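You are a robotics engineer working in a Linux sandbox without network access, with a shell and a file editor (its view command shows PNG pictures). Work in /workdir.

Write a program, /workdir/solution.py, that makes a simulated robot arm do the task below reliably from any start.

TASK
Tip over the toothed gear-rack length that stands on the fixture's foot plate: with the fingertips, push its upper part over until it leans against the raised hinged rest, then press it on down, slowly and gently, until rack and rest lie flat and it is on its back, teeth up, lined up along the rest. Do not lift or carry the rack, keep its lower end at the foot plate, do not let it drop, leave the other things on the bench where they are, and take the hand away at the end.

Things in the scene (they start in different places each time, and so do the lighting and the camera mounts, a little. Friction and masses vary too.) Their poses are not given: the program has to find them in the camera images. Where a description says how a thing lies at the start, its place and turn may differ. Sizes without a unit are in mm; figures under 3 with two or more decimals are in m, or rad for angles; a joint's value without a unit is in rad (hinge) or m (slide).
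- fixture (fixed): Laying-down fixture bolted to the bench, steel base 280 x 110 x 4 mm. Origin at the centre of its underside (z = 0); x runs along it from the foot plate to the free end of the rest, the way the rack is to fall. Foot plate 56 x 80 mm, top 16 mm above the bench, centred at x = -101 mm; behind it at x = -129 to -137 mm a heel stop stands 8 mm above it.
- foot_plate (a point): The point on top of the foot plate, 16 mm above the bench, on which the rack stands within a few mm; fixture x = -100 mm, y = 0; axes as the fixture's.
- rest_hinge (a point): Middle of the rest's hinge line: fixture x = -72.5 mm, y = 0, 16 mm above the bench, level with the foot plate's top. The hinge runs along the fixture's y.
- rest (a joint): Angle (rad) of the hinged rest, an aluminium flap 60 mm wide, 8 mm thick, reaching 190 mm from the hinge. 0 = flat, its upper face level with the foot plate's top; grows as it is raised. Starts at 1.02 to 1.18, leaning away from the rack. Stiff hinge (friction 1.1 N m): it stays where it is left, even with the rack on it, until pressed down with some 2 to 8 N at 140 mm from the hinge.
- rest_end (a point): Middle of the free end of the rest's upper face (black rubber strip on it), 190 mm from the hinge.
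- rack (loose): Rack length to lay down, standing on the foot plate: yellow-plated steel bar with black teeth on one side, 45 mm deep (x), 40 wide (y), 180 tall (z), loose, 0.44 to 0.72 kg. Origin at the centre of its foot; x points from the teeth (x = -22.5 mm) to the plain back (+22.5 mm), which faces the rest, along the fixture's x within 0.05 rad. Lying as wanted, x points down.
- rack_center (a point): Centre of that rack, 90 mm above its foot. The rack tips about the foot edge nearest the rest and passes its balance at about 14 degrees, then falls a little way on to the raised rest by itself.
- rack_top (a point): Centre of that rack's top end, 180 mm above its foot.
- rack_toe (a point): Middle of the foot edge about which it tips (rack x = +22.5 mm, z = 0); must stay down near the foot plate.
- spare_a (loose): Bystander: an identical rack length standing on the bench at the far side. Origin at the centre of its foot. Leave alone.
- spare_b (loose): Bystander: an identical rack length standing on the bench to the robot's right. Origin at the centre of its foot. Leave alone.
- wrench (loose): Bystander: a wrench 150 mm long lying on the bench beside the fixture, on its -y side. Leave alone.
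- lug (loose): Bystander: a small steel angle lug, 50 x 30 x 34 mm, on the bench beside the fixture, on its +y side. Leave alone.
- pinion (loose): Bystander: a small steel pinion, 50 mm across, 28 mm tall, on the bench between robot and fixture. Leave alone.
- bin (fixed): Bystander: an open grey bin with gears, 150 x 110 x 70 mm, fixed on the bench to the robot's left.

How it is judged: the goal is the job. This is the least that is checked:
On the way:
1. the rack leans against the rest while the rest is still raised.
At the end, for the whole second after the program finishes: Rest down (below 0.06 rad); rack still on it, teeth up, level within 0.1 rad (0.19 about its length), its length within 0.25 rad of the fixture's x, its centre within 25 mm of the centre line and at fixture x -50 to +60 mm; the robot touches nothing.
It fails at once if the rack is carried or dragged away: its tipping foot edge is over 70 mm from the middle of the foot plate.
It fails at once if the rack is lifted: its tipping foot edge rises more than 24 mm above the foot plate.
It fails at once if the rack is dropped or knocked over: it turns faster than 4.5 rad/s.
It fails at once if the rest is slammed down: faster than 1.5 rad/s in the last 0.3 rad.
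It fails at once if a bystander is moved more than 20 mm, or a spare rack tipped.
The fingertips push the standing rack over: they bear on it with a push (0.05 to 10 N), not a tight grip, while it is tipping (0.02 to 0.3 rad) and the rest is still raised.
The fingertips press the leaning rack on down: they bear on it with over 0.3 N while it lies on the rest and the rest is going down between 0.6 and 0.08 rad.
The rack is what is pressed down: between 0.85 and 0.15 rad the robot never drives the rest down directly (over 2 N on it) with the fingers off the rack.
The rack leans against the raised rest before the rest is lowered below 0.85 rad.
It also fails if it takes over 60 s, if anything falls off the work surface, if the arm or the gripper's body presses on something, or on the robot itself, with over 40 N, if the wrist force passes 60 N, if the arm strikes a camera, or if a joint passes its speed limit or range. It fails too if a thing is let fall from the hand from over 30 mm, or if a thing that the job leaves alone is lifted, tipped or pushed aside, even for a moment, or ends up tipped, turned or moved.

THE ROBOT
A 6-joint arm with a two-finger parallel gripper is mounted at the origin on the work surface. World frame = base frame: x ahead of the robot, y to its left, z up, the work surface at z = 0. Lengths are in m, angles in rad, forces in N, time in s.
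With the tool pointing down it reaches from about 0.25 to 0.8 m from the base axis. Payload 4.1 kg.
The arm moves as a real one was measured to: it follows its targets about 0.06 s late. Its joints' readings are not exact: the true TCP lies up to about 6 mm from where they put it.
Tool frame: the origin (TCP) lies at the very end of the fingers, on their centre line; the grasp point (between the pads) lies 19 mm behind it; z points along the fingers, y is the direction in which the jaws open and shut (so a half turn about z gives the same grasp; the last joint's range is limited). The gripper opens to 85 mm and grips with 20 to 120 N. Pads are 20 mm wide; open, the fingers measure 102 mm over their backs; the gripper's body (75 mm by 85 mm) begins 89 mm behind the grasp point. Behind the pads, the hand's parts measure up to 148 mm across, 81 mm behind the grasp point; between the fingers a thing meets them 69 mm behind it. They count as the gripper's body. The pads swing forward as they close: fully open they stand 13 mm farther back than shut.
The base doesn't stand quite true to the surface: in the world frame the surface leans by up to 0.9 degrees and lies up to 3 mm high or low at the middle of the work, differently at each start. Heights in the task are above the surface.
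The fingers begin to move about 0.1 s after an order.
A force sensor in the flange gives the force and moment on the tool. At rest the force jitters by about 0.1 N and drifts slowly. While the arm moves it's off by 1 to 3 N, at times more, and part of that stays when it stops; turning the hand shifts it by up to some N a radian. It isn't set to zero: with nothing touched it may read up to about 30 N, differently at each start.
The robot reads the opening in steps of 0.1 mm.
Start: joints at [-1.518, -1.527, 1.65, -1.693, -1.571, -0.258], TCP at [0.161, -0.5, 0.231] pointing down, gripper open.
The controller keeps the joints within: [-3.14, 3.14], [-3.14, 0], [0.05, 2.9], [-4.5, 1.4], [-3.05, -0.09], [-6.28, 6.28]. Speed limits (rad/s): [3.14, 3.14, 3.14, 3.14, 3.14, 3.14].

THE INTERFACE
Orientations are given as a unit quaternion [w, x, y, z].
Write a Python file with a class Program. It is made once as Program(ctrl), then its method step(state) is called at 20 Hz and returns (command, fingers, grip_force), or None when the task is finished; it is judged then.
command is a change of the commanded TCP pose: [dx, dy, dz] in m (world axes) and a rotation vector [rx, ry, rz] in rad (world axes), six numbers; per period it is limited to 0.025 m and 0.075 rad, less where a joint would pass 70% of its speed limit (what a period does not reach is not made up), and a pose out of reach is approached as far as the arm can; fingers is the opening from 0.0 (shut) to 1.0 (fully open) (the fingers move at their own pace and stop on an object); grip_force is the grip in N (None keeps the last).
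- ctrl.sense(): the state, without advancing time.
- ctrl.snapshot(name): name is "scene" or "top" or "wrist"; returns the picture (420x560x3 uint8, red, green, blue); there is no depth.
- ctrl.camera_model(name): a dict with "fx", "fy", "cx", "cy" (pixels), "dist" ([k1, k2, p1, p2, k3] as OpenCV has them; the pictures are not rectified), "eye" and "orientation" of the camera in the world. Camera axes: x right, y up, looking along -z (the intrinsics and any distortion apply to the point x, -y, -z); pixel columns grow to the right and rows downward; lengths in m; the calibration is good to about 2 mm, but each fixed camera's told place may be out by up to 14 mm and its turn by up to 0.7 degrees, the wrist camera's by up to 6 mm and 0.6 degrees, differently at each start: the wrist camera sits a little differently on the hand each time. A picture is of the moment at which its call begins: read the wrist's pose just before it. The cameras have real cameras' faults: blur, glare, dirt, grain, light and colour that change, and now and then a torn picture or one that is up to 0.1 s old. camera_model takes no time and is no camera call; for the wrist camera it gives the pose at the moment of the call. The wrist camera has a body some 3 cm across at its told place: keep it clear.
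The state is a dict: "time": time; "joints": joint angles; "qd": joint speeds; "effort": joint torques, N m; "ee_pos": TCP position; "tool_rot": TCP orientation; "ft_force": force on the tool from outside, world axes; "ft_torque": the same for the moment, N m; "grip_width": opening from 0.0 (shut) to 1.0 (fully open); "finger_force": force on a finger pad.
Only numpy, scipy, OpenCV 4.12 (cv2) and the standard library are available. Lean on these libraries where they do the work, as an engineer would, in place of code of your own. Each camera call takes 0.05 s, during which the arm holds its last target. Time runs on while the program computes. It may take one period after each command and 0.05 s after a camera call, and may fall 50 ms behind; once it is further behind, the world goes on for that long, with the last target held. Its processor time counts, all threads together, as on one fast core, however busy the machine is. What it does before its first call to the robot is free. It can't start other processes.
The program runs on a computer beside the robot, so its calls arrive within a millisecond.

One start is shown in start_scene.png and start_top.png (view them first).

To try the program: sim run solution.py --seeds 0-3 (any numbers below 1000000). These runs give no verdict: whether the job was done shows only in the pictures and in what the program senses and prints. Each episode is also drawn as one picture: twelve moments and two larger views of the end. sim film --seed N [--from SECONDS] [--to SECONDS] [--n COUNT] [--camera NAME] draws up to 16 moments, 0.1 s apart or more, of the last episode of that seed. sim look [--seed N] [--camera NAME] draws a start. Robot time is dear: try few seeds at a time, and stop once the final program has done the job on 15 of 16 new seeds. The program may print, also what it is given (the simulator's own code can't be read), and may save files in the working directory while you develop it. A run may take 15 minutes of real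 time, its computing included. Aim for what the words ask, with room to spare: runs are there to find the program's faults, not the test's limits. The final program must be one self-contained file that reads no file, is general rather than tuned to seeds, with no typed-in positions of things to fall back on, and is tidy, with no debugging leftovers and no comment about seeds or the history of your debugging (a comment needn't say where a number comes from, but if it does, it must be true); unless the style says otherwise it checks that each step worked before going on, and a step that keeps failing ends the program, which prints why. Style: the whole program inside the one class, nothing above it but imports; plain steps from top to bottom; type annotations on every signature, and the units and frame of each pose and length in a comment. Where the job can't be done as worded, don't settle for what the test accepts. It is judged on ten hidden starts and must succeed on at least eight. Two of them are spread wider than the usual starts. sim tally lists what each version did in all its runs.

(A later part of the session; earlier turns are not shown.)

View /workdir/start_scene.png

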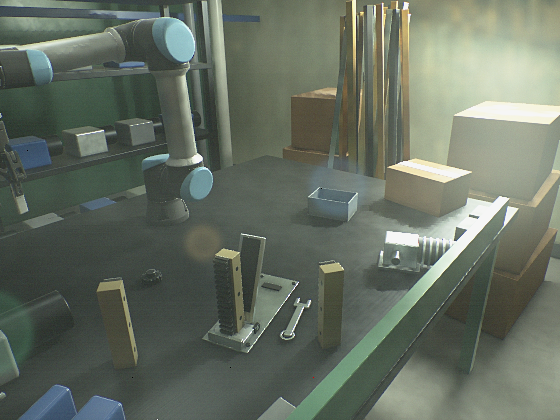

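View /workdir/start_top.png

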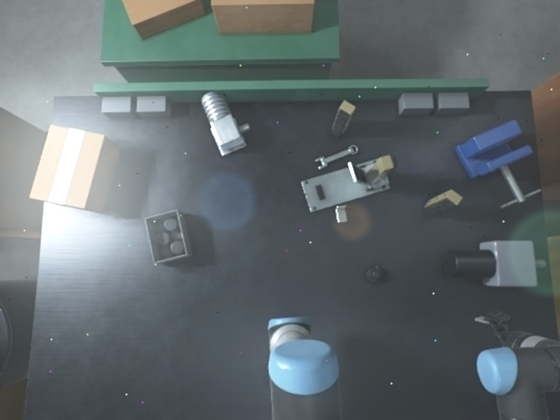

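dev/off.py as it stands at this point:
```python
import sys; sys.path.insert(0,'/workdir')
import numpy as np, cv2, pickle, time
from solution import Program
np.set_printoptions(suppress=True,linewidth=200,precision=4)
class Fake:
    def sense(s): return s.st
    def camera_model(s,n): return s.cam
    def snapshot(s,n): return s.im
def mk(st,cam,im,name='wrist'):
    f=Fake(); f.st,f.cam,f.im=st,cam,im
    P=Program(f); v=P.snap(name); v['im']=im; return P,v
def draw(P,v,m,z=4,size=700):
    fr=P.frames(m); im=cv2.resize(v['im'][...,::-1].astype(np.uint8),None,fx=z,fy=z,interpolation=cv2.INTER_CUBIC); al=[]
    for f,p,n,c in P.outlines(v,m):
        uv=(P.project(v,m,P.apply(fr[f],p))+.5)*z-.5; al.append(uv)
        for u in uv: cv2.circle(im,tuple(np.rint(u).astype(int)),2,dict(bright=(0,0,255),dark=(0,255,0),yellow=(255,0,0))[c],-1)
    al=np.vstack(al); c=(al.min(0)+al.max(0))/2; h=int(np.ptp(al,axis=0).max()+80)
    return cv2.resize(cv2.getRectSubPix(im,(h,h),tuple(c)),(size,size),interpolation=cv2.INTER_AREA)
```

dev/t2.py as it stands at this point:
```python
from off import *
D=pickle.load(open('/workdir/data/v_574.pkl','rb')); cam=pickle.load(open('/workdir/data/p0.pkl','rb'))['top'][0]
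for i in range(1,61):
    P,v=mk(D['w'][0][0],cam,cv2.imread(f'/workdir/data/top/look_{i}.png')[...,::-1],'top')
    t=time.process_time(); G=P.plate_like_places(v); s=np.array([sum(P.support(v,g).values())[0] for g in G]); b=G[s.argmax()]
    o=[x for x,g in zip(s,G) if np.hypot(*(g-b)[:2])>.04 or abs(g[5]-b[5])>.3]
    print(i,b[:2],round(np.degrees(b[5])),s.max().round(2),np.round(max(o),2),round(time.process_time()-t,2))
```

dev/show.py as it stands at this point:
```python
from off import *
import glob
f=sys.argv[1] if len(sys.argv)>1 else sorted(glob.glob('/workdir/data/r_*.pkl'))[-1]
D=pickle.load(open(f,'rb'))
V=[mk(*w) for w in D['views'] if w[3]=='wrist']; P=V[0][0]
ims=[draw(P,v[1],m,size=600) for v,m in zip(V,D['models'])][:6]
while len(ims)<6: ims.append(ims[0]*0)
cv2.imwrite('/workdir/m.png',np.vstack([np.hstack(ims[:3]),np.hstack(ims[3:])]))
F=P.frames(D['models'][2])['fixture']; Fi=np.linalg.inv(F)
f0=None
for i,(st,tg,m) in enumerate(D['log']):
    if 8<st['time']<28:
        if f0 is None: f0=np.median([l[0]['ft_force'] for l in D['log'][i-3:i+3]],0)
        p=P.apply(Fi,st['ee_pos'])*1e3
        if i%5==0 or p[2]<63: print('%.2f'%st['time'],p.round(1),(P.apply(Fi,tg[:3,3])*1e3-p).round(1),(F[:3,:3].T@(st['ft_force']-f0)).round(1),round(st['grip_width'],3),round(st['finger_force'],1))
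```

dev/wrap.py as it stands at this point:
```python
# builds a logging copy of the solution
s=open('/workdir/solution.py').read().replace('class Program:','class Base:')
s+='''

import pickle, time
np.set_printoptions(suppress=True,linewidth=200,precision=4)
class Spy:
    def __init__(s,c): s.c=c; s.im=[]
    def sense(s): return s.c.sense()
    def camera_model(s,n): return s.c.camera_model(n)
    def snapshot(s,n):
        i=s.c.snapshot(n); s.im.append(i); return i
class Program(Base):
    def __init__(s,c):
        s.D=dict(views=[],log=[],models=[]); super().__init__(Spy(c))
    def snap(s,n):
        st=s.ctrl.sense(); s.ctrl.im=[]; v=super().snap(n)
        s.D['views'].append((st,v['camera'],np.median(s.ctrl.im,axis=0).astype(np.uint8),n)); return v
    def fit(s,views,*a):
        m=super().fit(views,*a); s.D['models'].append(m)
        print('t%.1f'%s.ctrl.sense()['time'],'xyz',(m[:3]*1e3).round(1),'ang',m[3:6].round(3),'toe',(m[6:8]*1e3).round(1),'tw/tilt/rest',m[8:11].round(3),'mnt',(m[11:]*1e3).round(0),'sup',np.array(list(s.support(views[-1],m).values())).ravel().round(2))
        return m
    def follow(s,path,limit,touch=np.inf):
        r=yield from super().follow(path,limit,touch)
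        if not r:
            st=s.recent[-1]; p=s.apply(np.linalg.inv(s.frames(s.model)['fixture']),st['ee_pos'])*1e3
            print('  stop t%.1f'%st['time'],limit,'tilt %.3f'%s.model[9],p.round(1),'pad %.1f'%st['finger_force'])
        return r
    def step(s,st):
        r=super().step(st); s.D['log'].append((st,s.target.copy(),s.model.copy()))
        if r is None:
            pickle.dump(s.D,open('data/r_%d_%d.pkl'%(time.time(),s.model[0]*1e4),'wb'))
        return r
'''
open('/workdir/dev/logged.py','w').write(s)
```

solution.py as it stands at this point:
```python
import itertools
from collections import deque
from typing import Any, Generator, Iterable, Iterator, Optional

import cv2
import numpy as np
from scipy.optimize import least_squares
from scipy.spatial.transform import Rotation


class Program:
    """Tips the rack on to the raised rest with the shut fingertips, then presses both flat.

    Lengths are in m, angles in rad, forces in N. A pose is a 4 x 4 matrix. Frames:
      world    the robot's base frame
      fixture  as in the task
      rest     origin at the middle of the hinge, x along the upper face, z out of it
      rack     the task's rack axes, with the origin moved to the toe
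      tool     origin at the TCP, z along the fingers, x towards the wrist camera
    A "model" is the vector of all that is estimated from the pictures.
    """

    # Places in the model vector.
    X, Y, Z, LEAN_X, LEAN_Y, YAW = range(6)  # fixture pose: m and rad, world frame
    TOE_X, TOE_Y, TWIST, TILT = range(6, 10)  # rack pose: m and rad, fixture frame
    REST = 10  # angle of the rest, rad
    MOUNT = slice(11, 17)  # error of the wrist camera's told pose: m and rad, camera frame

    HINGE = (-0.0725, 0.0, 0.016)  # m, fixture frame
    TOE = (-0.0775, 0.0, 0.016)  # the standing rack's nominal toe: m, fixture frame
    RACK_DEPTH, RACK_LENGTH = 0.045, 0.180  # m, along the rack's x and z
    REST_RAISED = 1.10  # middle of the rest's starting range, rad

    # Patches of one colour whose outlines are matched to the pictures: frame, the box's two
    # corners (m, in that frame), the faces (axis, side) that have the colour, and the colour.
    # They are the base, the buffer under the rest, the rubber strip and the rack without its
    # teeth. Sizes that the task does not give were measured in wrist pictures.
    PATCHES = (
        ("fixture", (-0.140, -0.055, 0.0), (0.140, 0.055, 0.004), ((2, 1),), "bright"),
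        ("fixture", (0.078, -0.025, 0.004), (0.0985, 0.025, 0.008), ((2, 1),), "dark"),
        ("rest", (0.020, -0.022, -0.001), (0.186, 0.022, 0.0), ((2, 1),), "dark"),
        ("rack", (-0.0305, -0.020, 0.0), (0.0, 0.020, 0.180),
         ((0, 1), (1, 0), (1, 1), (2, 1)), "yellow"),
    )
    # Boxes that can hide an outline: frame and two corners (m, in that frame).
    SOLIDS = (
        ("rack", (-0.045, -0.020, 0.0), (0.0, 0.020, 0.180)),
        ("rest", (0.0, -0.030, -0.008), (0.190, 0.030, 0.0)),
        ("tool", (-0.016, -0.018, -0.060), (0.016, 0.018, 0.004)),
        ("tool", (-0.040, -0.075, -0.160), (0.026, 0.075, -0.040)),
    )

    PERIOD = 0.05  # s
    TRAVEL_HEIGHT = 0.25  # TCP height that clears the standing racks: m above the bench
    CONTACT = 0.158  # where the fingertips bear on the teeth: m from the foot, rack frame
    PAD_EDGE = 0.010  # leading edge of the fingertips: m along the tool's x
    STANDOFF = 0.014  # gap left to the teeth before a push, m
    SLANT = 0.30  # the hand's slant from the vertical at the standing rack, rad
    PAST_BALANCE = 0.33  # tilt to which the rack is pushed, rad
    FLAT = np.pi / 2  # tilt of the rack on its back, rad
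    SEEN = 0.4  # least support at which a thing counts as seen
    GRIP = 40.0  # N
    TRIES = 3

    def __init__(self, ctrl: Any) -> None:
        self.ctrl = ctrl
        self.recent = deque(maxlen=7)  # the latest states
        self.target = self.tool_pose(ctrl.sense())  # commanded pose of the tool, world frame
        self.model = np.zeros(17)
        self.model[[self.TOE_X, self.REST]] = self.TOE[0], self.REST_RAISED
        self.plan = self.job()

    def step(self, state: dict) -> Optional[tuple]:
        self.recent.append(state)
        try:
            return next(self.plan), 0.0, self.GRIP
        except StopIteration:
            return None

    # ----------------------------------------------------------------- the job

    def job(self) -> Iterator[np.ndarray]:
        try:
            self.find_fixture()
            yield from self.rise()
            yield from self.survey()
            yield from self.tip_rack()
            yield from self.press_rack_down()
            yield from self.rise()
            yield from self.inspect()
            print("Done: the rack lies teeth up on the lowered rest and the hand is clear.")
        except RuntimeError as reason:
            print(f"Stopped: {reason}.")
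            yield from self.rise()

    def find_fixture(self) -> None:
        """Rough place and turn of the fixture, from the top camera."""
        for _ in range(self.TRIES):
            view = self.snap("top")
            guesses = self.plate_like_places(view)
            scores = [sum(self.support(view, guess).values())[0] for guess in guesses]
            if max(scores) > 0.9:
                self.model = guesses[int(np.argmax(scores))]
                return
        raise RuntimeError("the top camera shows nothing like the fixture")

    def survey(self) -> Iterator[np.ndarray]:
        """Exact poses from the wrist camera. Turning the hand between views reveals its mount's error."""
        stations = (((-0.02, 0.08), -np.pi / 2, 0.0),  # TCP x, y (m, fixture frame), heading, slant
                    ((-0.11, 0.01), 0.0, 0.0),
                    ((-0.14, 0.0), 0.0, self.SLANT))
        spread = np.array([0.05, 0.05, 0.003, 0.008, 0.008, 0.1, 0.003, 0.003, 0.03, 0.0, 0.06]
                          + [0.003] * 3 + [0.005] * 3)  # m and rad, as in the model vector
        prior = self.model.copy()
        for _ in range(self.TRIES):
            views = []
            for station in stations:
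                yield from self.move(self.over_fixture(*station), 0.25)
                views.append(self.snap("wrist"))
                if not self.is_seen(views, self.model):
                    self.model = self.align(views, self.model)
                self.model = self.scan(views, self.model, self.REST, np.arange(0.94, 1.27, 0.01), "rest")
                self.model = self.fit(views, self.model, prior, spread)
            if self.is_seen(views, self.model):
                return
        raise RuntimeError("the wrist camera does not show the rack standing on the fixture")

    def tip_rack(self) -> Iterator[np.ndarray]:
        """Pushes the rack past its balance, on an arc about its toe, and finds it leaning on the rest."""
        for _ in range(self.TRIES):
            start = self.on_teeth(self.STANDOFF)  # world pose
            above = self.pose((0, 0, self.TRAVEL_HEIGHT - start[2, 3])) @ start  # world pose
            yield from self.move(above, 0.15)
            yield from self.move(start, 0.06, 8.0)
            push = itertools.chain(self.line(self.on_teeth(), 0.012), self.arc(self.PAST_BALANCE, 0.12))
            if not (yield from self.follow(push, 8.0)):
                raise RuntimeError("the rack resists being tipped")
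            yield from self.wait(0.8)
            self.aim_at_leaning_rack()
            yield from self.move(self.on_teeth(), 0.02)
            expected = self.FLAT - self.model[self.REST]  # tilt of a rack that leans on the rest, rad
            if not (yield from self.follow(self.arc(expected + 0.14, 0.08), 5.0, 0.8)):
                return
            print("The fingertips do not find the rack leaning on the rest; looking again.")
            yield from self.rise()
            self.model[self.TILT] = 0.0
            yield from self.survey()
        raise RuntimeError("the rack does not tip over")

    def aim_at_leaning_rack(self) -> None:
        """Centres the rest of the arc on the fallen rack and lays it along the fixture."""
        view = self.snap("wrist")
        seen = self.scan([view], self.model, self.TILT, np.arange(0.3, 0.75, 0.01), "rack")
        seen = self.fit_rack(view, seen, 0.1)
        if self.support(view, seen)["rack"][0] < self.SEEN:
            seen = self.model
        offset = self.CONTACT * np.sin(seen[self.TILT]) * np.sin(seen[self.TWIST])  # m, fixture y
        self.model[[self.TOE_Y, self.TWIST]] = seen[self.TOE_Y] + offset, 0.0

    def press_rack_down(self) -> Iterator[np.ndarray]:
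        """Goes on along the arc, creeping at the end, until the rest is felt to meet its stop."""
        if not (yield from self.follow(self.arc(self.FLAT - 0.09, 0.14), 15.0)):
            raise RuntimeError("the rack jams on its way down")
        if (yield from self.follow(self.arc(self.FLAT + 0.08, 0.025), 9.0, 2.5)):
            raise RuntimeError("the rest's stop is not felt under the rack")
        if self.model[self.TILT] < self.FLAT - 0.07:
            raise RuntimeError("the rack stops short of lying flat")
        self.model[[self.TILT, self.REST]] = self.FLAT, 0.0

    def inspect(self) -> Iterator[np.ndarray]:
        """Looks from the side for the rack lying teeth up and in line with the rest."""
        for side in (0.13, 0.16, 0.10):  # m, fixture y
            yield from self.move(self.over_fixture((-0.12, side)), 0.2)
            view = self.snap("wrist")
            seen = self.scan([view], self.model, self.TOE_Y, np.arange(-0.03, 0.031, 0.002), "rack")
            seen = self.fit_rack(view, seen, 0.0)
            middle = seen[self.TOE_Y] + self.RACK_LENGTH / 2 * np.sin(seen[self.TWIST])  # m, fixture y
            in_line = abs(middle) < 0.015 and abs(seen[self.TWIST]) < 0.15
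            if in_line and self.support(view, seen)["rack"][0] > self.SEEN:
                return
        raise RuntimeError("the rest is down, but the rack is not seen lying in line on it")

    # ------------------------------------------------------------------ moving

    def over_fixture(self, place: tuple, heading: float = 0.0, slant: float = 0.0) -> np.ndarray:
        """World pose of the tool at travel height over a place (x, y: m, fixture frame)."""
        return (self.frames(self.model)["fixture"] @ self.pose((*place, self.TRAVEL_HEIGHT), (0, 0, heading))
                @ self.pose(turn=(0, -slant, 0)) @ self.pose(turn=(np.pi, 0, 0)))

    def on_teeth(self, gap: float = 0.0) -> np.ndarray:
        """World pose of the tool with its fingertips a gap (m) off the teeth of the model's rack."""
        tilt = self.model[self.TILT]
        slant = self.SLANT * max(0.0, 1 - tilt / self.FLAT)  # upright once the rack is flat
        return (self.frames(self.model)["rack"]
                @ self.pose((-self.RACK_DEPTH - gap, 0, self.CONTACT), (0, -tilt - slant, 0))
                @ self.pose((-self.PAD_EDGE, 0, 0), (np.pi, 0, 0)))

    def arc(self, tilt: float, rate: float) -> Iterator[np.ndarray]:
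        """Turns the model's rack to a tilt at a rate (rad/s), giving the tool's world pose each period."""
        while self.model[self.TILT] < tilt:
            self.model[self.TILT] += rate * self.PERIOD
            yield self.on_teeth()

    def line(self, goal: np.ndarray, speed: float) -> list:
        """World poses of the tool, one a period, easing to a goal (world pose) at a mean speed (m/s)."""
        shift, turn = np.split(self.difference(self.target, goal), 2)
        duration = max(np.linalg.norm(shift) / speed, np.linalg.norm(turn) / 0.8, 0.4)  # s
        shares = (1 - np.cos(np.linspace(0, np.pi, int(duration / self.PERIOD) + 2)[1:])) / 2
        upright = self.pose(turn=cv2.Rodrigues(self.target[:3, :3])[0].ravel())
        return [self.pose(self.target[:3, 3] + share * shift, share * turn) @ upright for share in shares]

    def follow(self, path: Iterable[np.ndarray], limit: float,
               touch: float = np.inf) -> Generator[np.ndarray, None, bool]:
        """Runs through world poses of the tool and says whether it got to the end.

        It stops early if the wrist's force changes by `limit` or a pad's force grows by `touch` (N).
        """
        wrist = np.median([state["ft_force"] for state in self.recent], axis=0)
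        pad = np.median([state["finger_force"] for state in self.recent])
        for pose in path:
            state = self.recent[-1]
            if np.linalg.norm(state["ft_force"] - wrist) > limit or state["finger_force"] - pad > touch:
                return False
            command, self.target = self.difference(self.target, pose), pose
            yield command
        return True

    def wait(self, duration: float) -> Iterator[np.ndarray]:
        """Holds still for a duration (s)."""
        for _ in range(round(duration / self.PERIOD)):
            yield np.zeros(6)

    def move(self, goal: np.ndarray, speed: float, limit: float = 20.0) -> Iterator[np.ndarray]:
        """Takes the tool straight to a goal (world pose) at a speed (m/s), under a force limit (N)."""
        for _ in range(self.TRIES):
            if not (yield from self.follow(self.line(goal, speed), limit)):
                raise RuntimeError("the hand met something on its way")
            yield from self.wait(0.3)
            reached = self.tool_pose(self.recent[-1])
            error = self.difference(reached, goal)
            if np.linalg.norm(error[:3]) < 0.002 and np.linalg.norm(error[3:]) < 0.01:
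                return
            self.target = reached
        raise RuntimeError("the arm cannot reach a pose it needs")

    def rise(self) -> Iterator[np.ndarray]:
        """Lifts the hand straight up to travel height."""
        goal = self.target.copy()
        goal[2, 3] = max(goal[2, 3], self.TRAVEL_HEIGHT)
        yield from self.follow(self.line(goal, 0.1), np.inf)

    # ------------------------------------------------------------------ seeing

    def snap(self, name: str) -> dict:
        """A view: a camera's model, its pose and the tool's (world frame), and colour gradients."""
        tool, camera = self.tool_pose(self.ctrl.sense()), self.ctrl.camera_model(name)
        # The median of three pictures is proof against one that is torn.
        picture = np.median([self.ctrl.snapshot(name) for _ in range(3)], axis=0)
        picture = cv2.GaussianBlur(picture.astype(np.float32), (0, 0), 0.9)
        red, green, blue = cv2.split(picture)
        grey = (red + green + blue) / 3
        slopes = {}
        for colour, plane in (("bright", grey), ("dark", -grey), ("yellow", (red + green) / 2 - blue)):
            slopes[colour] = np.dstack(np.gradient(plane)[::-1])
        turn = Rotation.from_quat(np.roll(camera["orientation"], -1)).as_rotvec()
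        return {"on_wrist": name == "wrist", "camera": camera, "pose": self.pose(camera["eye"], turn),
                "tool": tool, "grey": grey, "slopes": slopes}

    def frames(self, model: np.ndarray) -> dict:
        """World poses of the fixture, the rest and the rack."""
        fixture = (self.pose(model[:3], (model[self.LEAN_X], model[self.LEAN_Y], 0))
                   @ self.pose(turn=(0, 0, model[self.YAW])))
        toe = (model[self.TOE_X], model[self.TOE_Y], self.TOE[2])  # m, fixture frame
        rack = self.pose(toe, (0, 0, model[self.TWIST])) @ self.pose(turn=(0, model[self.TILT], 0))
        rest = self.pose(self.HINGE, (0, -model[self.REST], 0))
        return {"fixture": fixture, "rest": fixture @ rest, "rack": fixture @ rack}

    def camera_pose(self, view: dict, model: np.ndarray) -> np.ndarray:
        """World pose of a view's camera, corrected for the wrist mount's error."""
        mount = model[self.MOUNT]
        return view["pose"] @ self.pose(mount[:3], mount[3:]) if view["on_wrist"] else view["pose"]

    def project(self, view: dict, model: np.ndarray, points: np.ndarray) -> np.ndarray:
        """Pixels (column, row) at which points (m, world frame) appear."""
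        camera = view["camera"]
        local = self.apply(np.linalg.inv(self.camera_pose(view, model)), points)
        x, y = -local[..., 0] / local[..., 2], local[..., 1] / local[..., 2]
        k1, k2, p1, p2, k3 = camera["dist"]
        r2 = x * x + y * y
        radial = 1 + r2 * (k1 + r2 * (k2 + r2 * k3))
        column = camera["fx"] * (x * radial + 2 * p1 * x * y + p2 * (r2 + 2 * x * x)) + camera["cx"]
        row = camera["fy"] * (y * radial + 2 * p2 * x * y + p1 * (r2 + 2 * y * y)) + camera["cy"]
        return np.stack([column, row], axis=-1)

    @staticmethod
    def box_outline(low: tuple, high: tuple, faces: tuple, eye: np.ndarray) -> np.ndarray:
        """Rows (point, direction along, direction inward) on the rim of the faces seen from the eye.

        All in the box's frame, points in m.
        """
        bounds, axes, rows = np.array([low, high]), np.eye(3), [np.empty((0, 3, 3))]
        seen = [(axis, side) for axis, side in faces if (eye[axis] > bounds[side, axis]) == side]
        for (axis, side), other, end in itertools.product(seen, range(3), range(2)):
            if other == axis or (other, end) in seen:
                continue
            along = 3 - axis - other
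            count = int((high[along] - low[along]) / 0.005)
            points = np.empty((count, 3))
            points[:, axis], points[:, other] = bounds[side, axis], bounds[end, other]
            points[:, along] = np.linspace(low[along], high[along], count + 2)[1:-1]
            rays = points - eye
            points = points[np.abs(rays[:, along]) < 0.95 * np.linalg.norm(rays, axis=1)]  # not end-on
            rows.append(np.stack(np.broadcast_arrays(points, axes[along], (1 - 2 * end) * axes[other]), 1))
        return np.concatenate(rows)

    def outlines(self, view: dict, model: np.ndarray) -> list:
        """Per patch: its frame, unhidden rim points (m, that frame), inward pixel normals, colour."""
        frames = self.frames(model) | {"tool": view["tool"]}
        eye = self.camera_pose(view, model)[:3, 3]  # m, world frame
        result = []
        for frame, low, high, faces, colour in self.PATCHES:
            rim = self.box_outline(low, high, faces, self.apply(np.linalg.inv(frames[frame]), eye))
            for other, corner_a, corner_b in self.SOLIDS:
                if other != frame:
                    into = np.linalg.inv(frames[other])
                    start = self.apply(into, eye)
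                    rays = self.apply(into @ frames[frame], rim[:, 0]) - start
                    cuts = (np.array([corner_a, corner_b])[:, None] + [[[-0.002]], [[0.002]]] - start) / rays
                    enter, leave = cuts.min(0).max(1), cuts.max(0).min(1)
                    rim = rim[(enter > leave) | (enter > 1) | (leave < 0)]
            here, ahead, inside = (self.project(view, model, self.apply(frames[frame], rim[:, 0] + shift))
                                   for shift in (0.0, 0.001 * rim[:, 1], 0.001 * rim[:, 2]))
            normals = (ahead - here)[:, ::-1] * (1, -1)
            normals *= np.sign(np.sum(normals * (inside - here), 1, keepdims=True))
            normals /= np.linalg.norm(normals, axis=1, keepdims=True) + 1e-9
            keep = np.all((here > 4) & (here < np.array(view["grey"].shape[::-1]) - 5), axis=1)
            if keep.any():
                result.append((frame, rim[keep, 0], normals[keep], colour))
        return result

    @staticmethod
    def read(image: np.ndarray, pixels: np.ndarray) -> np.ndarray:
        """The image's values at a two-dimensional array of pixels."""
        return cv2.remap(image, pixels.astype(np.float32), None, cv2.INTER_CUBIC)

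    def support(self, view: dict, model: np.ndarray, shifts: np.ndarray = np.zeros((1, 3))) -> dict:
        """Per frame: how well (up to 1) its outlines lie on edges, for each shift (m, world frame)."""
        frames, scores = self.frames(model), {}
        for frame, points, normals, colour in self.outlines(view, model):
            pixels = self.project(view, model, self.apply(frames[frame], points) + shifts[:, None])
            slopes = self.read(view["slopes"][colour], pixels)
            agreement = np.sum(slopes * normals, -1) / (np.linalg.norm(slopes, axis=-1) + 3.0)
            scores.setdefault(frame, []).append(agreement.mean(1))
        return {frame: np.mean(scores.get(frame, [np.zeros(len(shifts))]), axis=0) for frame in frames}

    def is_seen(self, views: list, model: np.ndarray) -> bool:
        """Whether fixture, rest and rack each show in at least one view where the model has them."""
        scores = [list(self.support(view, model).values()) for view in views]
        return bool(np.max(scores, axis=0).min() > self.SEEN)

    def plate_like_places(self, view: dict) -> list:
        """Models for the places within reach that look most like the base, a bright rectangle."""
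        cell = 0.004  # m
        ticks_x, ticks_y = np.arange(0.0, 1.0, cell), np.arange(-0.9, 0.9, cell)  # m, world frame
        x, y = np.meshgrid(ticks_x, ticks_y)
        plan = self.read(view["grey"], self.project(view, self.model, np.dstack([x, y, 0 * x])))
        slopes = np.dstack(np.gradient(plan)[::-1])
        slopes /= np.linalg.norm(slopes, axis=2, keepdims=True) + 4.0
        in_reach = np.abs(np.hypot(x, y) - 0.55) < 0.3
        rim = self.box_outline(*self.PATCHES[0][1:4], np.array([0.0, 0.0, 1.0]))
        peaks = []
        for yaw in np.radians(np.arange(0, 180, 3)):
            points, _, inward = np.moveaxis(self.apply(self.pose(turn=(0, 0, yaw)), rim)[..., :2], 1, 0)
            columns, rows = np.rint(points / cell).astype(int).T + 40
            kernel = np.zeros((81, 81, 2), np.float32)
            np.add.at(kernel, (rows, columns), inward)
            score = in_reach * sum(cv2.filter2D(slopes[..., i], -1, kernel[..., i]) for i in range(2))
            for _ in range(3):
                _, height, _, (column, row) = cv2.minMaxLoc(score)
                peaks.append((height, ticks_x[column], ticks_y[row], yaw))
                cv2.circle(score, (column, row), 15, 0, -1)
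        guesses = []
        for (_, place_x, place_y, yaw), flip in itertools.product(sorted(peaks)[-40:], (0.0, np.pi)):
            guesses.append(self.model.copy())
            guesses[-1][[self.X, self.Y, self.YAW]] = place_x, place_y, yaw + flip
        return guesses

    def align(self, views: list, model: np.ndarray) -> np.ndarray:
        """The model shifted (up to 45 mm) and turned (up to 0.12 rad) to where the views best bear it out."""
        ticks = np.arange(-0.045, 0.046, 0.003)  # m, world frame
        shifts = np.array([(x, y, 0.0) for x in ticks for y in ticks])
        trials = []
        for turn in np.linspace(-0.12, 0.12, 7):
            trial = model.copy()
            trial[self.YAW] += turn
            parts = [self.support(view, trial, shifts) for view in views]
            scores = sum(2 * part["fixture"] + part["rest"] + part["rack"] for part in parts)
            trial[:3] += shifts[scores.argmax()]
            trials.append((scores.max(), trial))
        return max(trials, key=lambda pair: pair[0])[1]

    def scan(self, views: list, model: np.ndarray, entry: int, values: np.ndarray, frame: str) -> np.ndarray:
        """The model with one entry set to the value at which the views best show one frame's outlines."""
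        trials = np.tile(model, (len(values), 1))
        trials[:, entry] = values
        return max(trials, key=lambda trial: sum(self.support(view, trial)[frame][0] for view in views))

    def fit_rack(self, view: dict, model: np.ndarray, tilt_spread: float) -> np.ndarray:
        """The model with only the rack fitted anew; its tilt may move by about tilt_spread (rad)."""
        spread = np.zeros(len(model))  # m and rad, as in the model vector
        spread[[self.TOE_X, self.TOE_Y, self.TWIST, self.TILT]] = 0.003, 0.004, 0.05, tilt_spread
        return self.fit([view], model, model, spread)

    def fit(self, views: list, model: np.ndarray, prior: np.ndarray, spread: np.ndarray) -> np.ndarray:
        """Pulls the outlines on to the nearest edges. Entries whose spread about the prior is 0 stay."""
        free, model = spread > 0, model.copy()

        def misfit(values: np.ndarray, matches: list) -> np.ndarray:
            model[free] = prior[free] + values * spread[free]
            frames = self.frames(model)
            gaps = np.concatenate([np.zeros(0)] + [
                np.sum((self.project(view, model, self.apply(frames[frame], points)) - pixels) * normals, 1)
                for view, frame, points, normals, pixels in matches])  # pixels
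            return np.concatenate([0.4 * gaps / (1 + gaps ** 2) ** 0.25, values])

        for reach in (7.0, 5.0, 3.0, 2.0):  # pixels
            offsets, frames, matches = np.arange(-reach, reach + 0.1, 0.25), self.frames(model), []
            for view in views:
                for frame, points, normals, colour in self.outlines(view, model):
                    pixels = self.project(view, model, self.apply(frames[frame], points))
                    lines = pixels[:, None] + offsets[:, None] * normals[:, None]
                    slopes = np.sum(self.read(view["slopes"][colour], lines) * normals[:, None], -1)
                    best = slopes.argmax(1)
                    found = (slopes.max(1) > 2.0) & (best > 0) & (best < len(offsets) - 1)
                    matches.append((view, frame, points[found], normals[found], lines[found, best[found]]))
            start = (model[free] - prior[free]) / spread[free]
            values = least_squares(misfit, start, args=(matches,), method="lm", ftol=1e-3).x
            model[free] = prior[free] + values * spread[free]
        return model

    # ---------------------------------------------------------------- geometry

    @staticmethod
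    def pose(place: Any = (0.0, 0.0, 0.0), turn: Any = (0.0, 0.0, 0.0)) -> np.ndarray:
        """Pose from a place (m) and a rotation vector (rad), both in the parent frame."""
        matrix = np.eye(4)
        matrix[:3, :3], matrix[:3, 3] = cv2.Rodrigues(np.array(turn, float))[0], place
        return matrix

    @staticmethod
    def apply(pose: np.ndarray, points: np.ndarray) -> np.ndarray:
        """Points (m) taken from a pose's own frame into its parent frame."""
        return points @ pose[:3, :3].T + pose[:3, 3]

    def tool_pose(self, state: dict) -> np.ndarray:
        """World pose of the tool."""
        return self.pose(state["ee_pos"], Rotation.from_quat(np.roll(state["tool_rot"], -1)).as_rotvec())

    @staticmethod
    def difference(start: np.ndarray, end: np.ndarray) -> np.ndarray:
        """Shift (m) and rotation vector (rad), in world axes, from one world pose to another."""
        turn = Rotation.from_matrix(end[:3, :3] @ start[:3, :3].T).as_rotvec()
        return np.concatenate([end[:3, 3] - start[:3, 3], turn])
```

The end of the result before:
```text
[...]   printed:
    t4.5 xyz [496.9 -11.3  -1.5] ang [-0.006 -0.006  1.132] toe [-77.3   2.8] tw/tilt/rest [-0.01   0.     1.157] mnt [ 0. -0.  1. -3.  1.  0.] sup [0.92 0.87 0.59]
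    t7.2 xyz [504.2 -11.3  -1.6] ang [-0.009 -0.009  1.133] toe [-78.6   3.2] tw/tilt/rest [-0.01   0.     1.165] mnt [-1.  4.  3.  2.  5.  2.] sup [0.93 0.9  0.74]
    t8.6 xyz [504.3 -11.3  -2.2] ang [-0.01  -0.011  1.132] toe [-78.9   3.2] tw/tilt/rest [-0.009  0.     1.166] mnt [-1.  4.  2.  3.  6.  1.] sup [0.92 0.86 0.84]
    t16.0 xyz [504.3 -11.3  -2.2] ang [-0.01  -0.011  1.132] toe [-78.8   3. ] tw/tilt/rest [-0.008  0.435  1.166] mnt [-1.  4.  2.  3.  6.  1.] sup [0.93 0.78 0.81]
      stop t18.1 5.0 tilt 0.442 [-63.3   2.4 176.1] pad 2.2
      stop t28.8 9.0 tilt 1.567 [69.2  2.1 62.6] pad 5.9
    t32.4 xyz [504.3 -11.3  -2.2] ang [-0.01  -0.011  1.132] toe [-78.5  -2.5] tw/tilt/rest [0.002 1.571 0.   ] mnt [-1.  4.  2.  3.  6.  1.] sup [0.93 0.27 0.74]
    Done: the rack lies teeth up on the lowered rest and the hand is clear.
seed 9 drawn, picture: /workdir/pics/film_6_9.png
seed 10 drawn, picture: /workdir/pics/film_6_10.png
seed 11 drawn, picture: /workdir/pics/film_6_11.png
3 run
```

```bash
cd /workdir/dev; ls ../data/r_*; cat > show2.py <<'E'
from off import *
rows=[]
for f in sys.argv[1:]:
    D=pickle.load(open(f,'rb'))
    V=[mk(*w) for w in D['views'] if w[3]=='wrist']; P=V[0][0]
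    ims=[draw(P,v[1],m,size=400) for v,m in zip(V,D['models'])][:5]
    while len(ims)<5: ims.append(ims[0]*0)
    rows.append(np.hstack(ims))
cv2.imwrite('/workdir/m.png',np.vstack(rows))
E
python3 show2.py $(ls ../data/r_* | tail -3)
```

View /workdir/m.png

View /workdir/pics/film_6_10.png

```text
../data/r_1799214772_5884.pkl
../data/r_1799214934_5043.pkl
../data/r_1799214939_6651.pkl
../data/r_1799214942_6555.pkl
```

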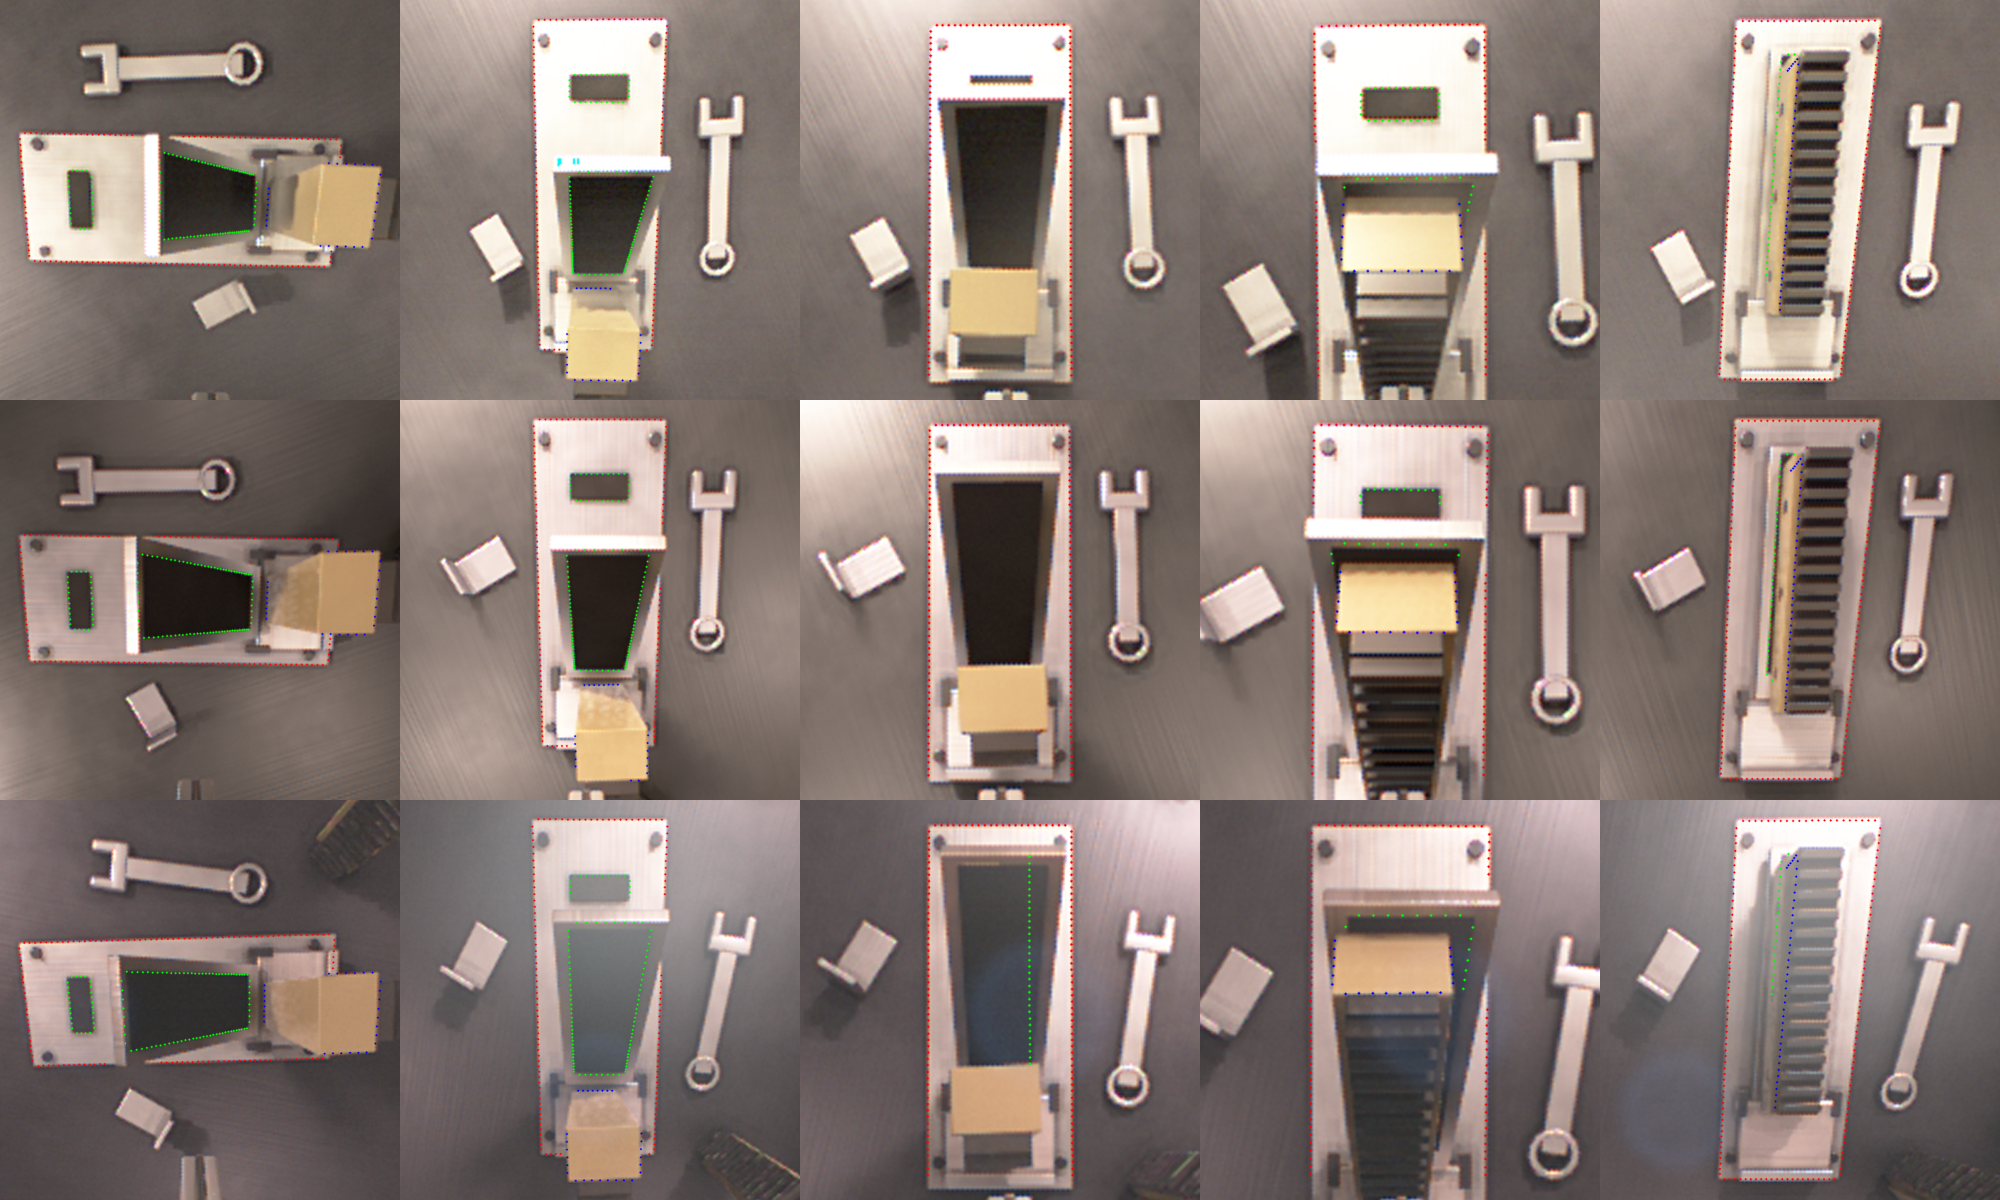

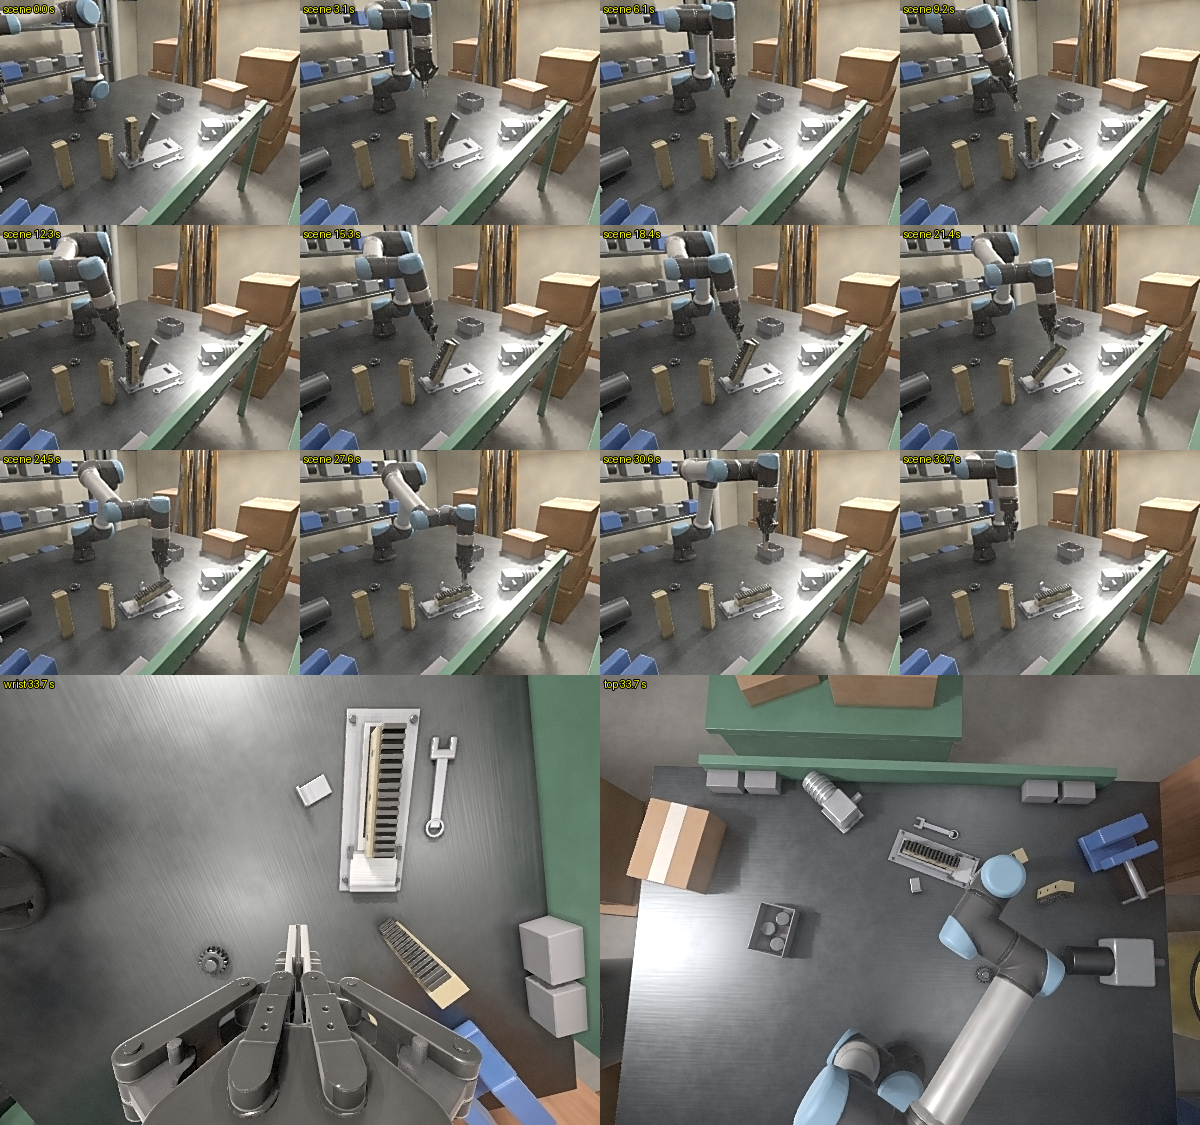

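```bash
cd /workdir; python3 - <<'E'
s=open('solution.py').read()
a=s.index("    def inspect"); b=s.index("    # ------------------------------------------------------------------ moving")
s=s[:a]+'''    def inspect(self) -> Iterator[np.ndarray]:
        """Looks down on the rest for a row of teeth that runs along its centre line."""
        for place in ((-0.07, 0.0), (-0.12, 0.03), (-0.02, 0.03)):  # TCP x, y: m, fixture frame
            yield from self.move(self.over_fixture(place), 0.2)
            if np.all(np.abs(self.teeth_offsets(self.snap("wrist"))) < 0.015):
                return
        raise RuntimeError("the rest is down, but the rack is not seen lying teeth up in line with it")

'''+s[b:]
s=s.replace('''    def fit_rack(''','''    def teeth_offsets(self, view: dict) -> np.ndarray:
        """Fixture y (m) of the teeth on each half of the lying rack; infinite where none show."""
        ticks_x, ticks_y = np.arange(-0.062, 0.090, 0.001), np.arange(-0.045, 0.0451, 0.001)  # m, fixture frame
        x, y = np.meshgrid(ticks_x, ticks_y)
        points = np.dstack([x, y, 0 * x + self.TOE[2] + self.RACK_DEPTH])
        plan = self.read(view["grey"], self.project(
            view, self.model, self.apply(self.frames(self.model)["fixture"], points)))
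        ripple = (plan - cv2.blur(plan, (13, 1))) * np.exp(2j * np.pi * x / self.TOOTH_PITCH)
        offsets = []
        for half in np.array_split(ripple, 2, axis=1):
            strength = np.abs(half.mean(1))  # grey levels, for each y
            clear = strength.max() > max(1.0, 4 * np.percentile(strength, 25))
            offsets.append(ticks_y[strength > strength.max() / 2].mean() if clear else np.inf)
        return np.array(offsets)

    def fit_rack(''')
a=s.index("    def fit_rack("); b=s.index("    def fit(self")
s=s[:a]+s[b:]
s=s.replace('''        seen = self.fit_rack(view, seen, 0.1)
''','''        spread = np.zeros(len(seen))  # m and rad, as in the model vector
        spread[[self.TOE_X, self.TOE_Y, self.TWIST, self.TILT]] = 0.003, 0.004, 0.05, 0.1
        seen = self.fit([view], seen, seen, spread)
''')
s=s.replace('''    RACK_DEPTH, RACK_LENGTH = 0.045, 0.180  # m, along the rack's x and z
''','''    RACK_DEPTH = 0.045  # m, along the rack's x
    TOOTH_PITCH = 0.0126  # m, along the rack's z
''')
s=s.replace('''                if not self.is_seen(views, self.model):
                    self.model = self.align(views, self.model)
''','''                self.model = self.align(views, self.model)
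''')
s=s.replace('''        return (self.frames(self.model)["fixture"] @ self.pose((*place, self.TRAVEL_HEIGHT), (0, 0, heading))
                @ self.pose(turn=(0, -slant, 0)) @ self.pose(turn=(np.pi, 0, 0)))
''','''        spot = self.frames(self.model)["fixture"] @ self.pose((*place, self.TRAVEL_HEIGHT), (0, 0, heading))
        return self.within_reach(spot @ self.pose(turn=(0, -slant, 0)) @ self.pose(turn=(np.pi, 0, 0)))
''')
s=s.replace('''        return (self.frames(self.model)["rack"]
                @ self.pose((-self.RACK_DEPTH - gap, 0, self.CONTACT), (0, -tilt - slant, 0))
                @ self.pose((-self.PAD_EDGE, 0, 0), (np.pi, 0, 0)))
''','''        spot = self.frames(self.model)["rack"] @ self.pose((-self.RACK_DEPTH - gap, 0, self.CONTACT))
        return self.within_reach(spot @ self.pose(turn=(0, -tilt - slant, 0))
                                 @ self.pose((-self.PAD_EDGE, 0, 0), (np.pi, 0, 0)))

    def within_reach(self, goal: np.ndarray) -> np.ndarray:
        """A world pose of the tool, leaned about the TCP as far as is needed to keep the wrist in reach."""
        x, y, _ = self.apply(goal, np.array([0.0, 0.0, -self.WRIST]))  # m, world frame
        radius = np.hypot(x, y)
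        lean = max(0.0, radius - self.REACH) / self.WRIST  # rad
        leaned = self.pose(turn=np.array([y, -x, 0.0]) * lean / radius) @ goal
        leaned[:3, 3] = goal[:3, 3]
        return leaned
''')
s=s.replace('''    CONTACT = 0.158''','''    WRIST = 0.31  # from the TCP back to the wrist, m along the tool's z
    REACH = 0.79  # farthest the wrist is sent from the base axis, m
    CONTACT = 0.158''')
open('solution.py','w').write(s)
E
cat > dev/t3.py <<'E'
from off import *
import glob
from scipy.spatial.transform import Rotation as R
rng=np.random.default_rng(0)
def replay(D,dm=None,tone=None):
    W=[]
    for st,cam,im,n in D['views'][1:4]:
        cam=dict(cam)
        if dm is not None:
            r=R.from_quat(np.roll(cam['orientation'],-1)); cam['eye']=cam['eye']+r.apply(dm[:3]); cam['orientation']=np.roll((r*R.from_rotvec(dm[3:])).as_quat(),1)
        if tone: im=tone(im)
        W.append(mk(st,cam,im)[1])
    P,_=mk(*D['views'][0]); P.model=D['log'][1][2].copy(); P.model[[0,1,5]]+=rng.uniform(-1,1,3)*[.008,.008,.04]
    it=iter(W*3); P.snap=lambda n:next(it); P.move=lambda *a:iter(())
    try: list(P.survey())
    except RuntimeError: return None
    return P
if __name__=='__main__':
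  for f in sorted(glob.glob('/workdir/data/r_*.pkl')):
    D=pickle.load(open(f,'rb')); P,v=mk(*D['views'][5]); P.model=D['models'][3]
    print(f,'teeth',P.teeth_offsets(v)*1e3,'standing view',P.teeth_offsets(mk(*D['views'][2])[1]))
    m0=D['models'][2]; c0=P.frames(m0)['rack']@[0,0,.16,1]; E=[]
    for k in range(10):
        tot=np.r_[rng.choice([-1,1],3)*[.006,.006,.004],rng.choice([-1,1],3)*.008]
        Q=replay(D,m0[11:]-tot)
        E.append([99]*4 if Q is None else np.r_[(P.frames(Q.model)['rack']@[0,0,.16,1]-c0)[:3]*1e3,(Q.model[5]-m0[5])*1e3])
    print(np.round(E,1).T)
E
cd dev; time python3 t3.py
```

```text
/workdir/data/r_1799214772_5884.pkl teeth [1. 2.] standing view [inf inf]
[[-0.3 -0.9 -0.8  0.5 -0.6 -0.5 -0.  -0.5 -0.   0.1]
 [-0.   0.5  0.1 -0.6 -0.2  0.1  0.2  0.1 -0.3  0.4]
 [-0.6 -0.5 -0.3  1.3 -0.2 -0.9 -1.4 -0.8  1.4 -1.2]
 [ 5.  -7.3 -5.3  5.8 -7.8  7.  -8.3  7.1 -8.5  7.1]]
/workdir/data/r_1799214934_5043.pkl teeth [5.5   4.931] standing view [inf inf]
[[ -70.   -69.6  -69.2  -71.6  -63.2  -70.2  -69.9  -70.2  -70.3  -70.6]
 [-142.8 -142.6 -143.4 -143.4 -139.7 -142.9 -142.6 -143.4 -142.4 -143.3]
 [ 159.4  159.5  162.   162.1  162.1  160.   160.   161.9  159.8  162.5]
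 [   7.4    4.7    5.4   -6.1   -6.1    7.5   -8.1    7.4   -8.7   -5.5]]
/workdir/data/r_1799214939_6651.pkl teeth [1.  1.5] standing view [0.001   inf]
[[ -49.8  -48.9  -54.9  -50.2  -48.8  -48.5  -50.2  -49.1  -49.1  -49.4]
 [-151.4 -152.6 -155.1 -151.3 -151.4 -152.2 -151.3 -151.4 -151.9 -152.1]
 [ 162.1  162.9  161.8  160.4  161.9  162.4  160.4  162.3  162.6  163.3]
 [  -6.7    6.4    5.7   -8.5    7.3    6.1   -8.4   -6.1    7.2   -8.2]]
/workdir/data/r_1799214942_6555.pkl teeth [5. 6.] standing view [inf inf]
[[  39.5   39.2   38.6   39.8   38.5   40.3   38.7   39.5   40.4   40.9]
 [-154.2 -152.7 -155.  -153.4 -154.5 -153.  -154.9 -153.5 -154.1 -153. ]
 [ 160.1  159.8  162.1  160.1  160.3  159.8  162.1  161.9  162.5  162.2]
 [   7.    -6.7   -7.2    7.1   -6.6    7.7   -7.3   -9.2   -7.5    5.4]]

real	2m47.845s
user	2m38.328s
sys	0m9.366s
```

```bash
cd /workdir; sed -i "s/s.D\['models'\].append(m)/s.D['models'].append(m.copy())/" dev/wrap.py; sed -i 's/for reach in (7.0, 5.0, 3.0, 2.0)/for reach in (10.0, 7.0, 5.0, 3.0, 2.0)/' solution.py; cd dev; cat > t4.py <<'E'
import os; os.environ['OMP_NUM_THREADS']=os.environ['OPENBLAS_NUM_THREADS']='1'
from t3 import *
cv2.setNumThreads(1)
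f=sorted(glob.glob('/workdir/data/r_*.pkl'))[int(sys.argv[1])]
D=pickle.load(open(f,'rb')); Q=replay(D); m0=Q.model; c0=Q.frames(m0)['rack']@[0,0,.16,1]; out=f+'\n'
T={'plain':None,'x1.8':lambda i:np.clip(i*1.8,0,255),'x2.5':lambda i:np.clip(i*2.5,0,255),'dark':lambda i:i*.3+rng.normal(0,3,i.shape),'haze':lambda i:i*.35+150,'noise':lambda i:np.clip(i+rng.normal(0,12,i.shape),0,255),'blur':lambda i:cv2.GaussianBlur(i,(0,0),2),'blue':lambda i:np.clip(i*[.8,1,1.3],0,255),'warm':lambda i:np.clip(i*[1.25,1,.7],0,255)}
for n,t in T.items():
    E=[]
    for k in range(8 if t is None else 2):
        tot=np.r_[rng.choice([-1,1],3)*[.006,.006,.004],rng.choice([-1,1],3)*.008]
        Q=replay(D,m0[11:]-tot,t)
        E.append('FAIL' if Q is None else str(((Q.frames(Q.model)['rack']@[0,0,.16,1]-c0)[:3]*1e3).round(0)))
    out+=n+' '+' '.join(E)+'\n'
print(out)
E
for i in 0 1 2 3; do python3 t4.py $i & done; wait
```

```text
/workdir/data/r_1799214934_5043.pkl
plain [0. 0. 1.] [ 0. -0.  1.] [-0.  0.  1.] [0. 0. 1.] [-1. -0.  1.] [ 0. -0. -1.] [ 1.  0. -1.] [-1. -1.  2.]
x1.8 [ 1. -2. -0.] [-0. -0. -0.]
x2.5 FAIL FAIL
dark [ 1.  1. -1.] [-0. -0. -1.]
haze [-1. -0.  1.] [ 1. -0. -1.]
noise [-0. -1.  2.] [ 1. -1.  1.]
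blur [ 0. -1.  2.] [0. 0. 1.]
blue [-0.  1. -1.] [ 0.  0. -1.]
warm [-0.  0. -1.] [ 0.  0. -1.]

/workdir/data/r_1799214942_6555.pkl
plain [-0.  0.  1.] [ 0. -0.  1.] [-0.  0.  1.] [-0.  0.  1.] [-1. -0.  1.] [ 0.  0. -1.] [ 0.  1. -2.] [-0. -1.  1.]
x1.8 [ 1.  1. -2.] [-1. -1. -2.]
x2.5 FAIL FAIL
dark [ 0.  1. -2.] [-1. -1. -2.]
haze [-1. -2.  0.] [ 0. -0. -1.]
noise [ 1. -1.  1.] [ 1. -0.  0.]
blur [ 1. -1.  1.] [-0.  0.  1.]
blue [-1.  0. -2.] [-0.  0. -1.]
warm [-1.  0. -2.] [-0.  1. -1.]

/workdir/data/r_1799214772_5884.pkl
plain [-0. -0.  1.] [-0. -0.  2.] [-0.  0.  1.] [-0. -0.  1.] [-1. -0.  2.] [ 0. -0. -1.] [ 0.  0. -1.] [-1. -0.  2.]
x1.8 [ 1. -1. -1.] [-0. -1. -2.]
x2.5 FAIL FAIL
dark [ 0.  0. -1.] [-1.  0. -1.]
haze [-1. -0.  2.] [ 0. -0. -0.]
noise [-1. -1.  2.] [ 0. -1.  1.]
blur [ 0. -1.  2.] [0. 0. 2.]
blue [-1.  1. -1.] [-0.  0. -0.]
warm [-1.  0. -1.] [ 0.  0. -1.]

/workdir/data/r_1799214939_6651.pkl
plain [ 0. -0.  2.] [ 0. -1.  2.] [-0.  0.  2.] [ 0. -0.  2.] [-1. -0.  2.] [ 0. -0. -0.] [ 1.  0. -1.] [-1. -1.  2.]
x1.8 [ 2. -0. -1.] [-1. -0. -2.]
x2.5 FAIL FAIL
dark [ 0.  0. -1.] [-0. -0. -1.]
haze [-2. -1.  2.] [ 1. -0. -0.]
noise [-1. -1.  2.] [ 1. -1.  1.]
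blur [ 0. -1.  2.] [ 0. -0.  2.]
blue [-0.  1. -1.] [-0.  0. -0.]
warm [-0.  1. -1.] [ 0.  1. -1.]
```

```bash
cd /workdir; python3 - <<'E'
s=open('solution.py').read()
s=s.replace('''        slopes = {}
        for colour, plane in (("bright", grey), ("dark", -grey), ("yellow", (red + green) / 2 - blue)):
            slopes[colour] = np.dstack(np.gradient(plane)[::-1])
''','''        yellow = (red + green) / 2 - blue + 0.25 * grey  # with some brightness, for a bleached picture
        slopes = {colour: np.dstack(np.gradient(plane)[::-1])
                  for colour, plane in (("bright", grey), ("dark", -grey), ("yellow", yellow))}
''')
open('solution.py','w').write(s)
E
cd dev; sed -i 's/range(8 if/range(3 if/' t4.py; for i in 0 1 2 3; do python3 t4.py $i & done; wait; OMP_NUM_THREADS=1 python3 t2.py | awk '{print $(NF-2), $(NF-1), $(NF-2)-$(NF-1)}' | sort -k3 -n | head -5
```

```text
/workdir/data/r_1799214942_6555.pkl
plain [-0.  0.  1.] [ 0. -0.  1.] [-0.  0.  0.]
x1.8 [0. 0. 1.] [-1. -1.  1.]
x2.5 [-6.  5. -2.] [ 2. -0. -3.]
dark [-0. -1.  1.] [ 1. -1.  0.]
haze [-1. -1. -2.] [-0. -0.  0.]
noise [ 0. -1. -0.] [ 1. -0. -1.]
blur [-1. -3.  1.] [ 2. -1.  2.]
blue [ 1.  0. -1.] [-0.  0. -2.]
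warm [-0.  0. -1.] [0. 0. 0.]

/workdir/data/r_1799214939_6651.pkl
plain [ 0. -0.  2.] [ 0. -0.  2.] [-0.  0.  1.]
x1.8 [ 1. -0.  1.] [-1. -1.  1.]
x2.5 FAIL FAIL
dark [-1. -1.  2.] [-0. -1.  2.]
haze [-0. -0. -1.] [-0. -0.  2.]
noise [ 0. -1.  2.] [-0. -0. -0.]
blur [-1. -1.  2.] [ 1. -1.  2.]
blue [ 1. -0. -1.] [ 0.  0. -1.]
warm [ 0.  0. -1.] [ 0. -0.  1.]

/workdir/data/r_1799214772_5884.pkl
plain [-0. -0.  1.] [-0. -0.  2.] [-0.  0.  1.]
x1.8 [ 0. -1.  1.] [-1. -1.  1.]
x2.5 FAIL FAIL
dark [-1. -1.  2.] [-1. -1.  2.]
haze [-0.  0. -1.] [-0. -0.  1.]
noise [-0. -1.  2.] [-1. -0. -0.]
blur [-1. -0.  2.] [ 0. -1.  2.]
blue [ 0. -0. -1.] [ 0.  0. -2.]
warm [ 0.  0. -0.] [ 0. -0.  1.]

/workdir/data/r_1799214934_5043.pkl
plain [0. 0. 1.] [ 0. -0.  1.] [-0.  0.  1.]
x1.8 [ 0. -1.  3.] [-0. -1.  3.]
x2.5 FAIL FAIL
dark [-0. -1.  2.] [-0. -1.  2.]
haze [-0. -0. -1.] [  4. -13.   2.]
noise [ 0. -0.  1.] [-0. -0. -0.]
blur [-1. -1.  2.] [ 1. -1.  2.]
blue [ 1. -0. -1.] [ 0.  0. -1.]
warm [ 0. -0. -1.] [ 0. -0.  1.]

1.7 1.26 0.44
1.94 1.46 0.48
2.04 1.52 0.52
1.67 1.14 0.53
1.78 1.25 0.53
```

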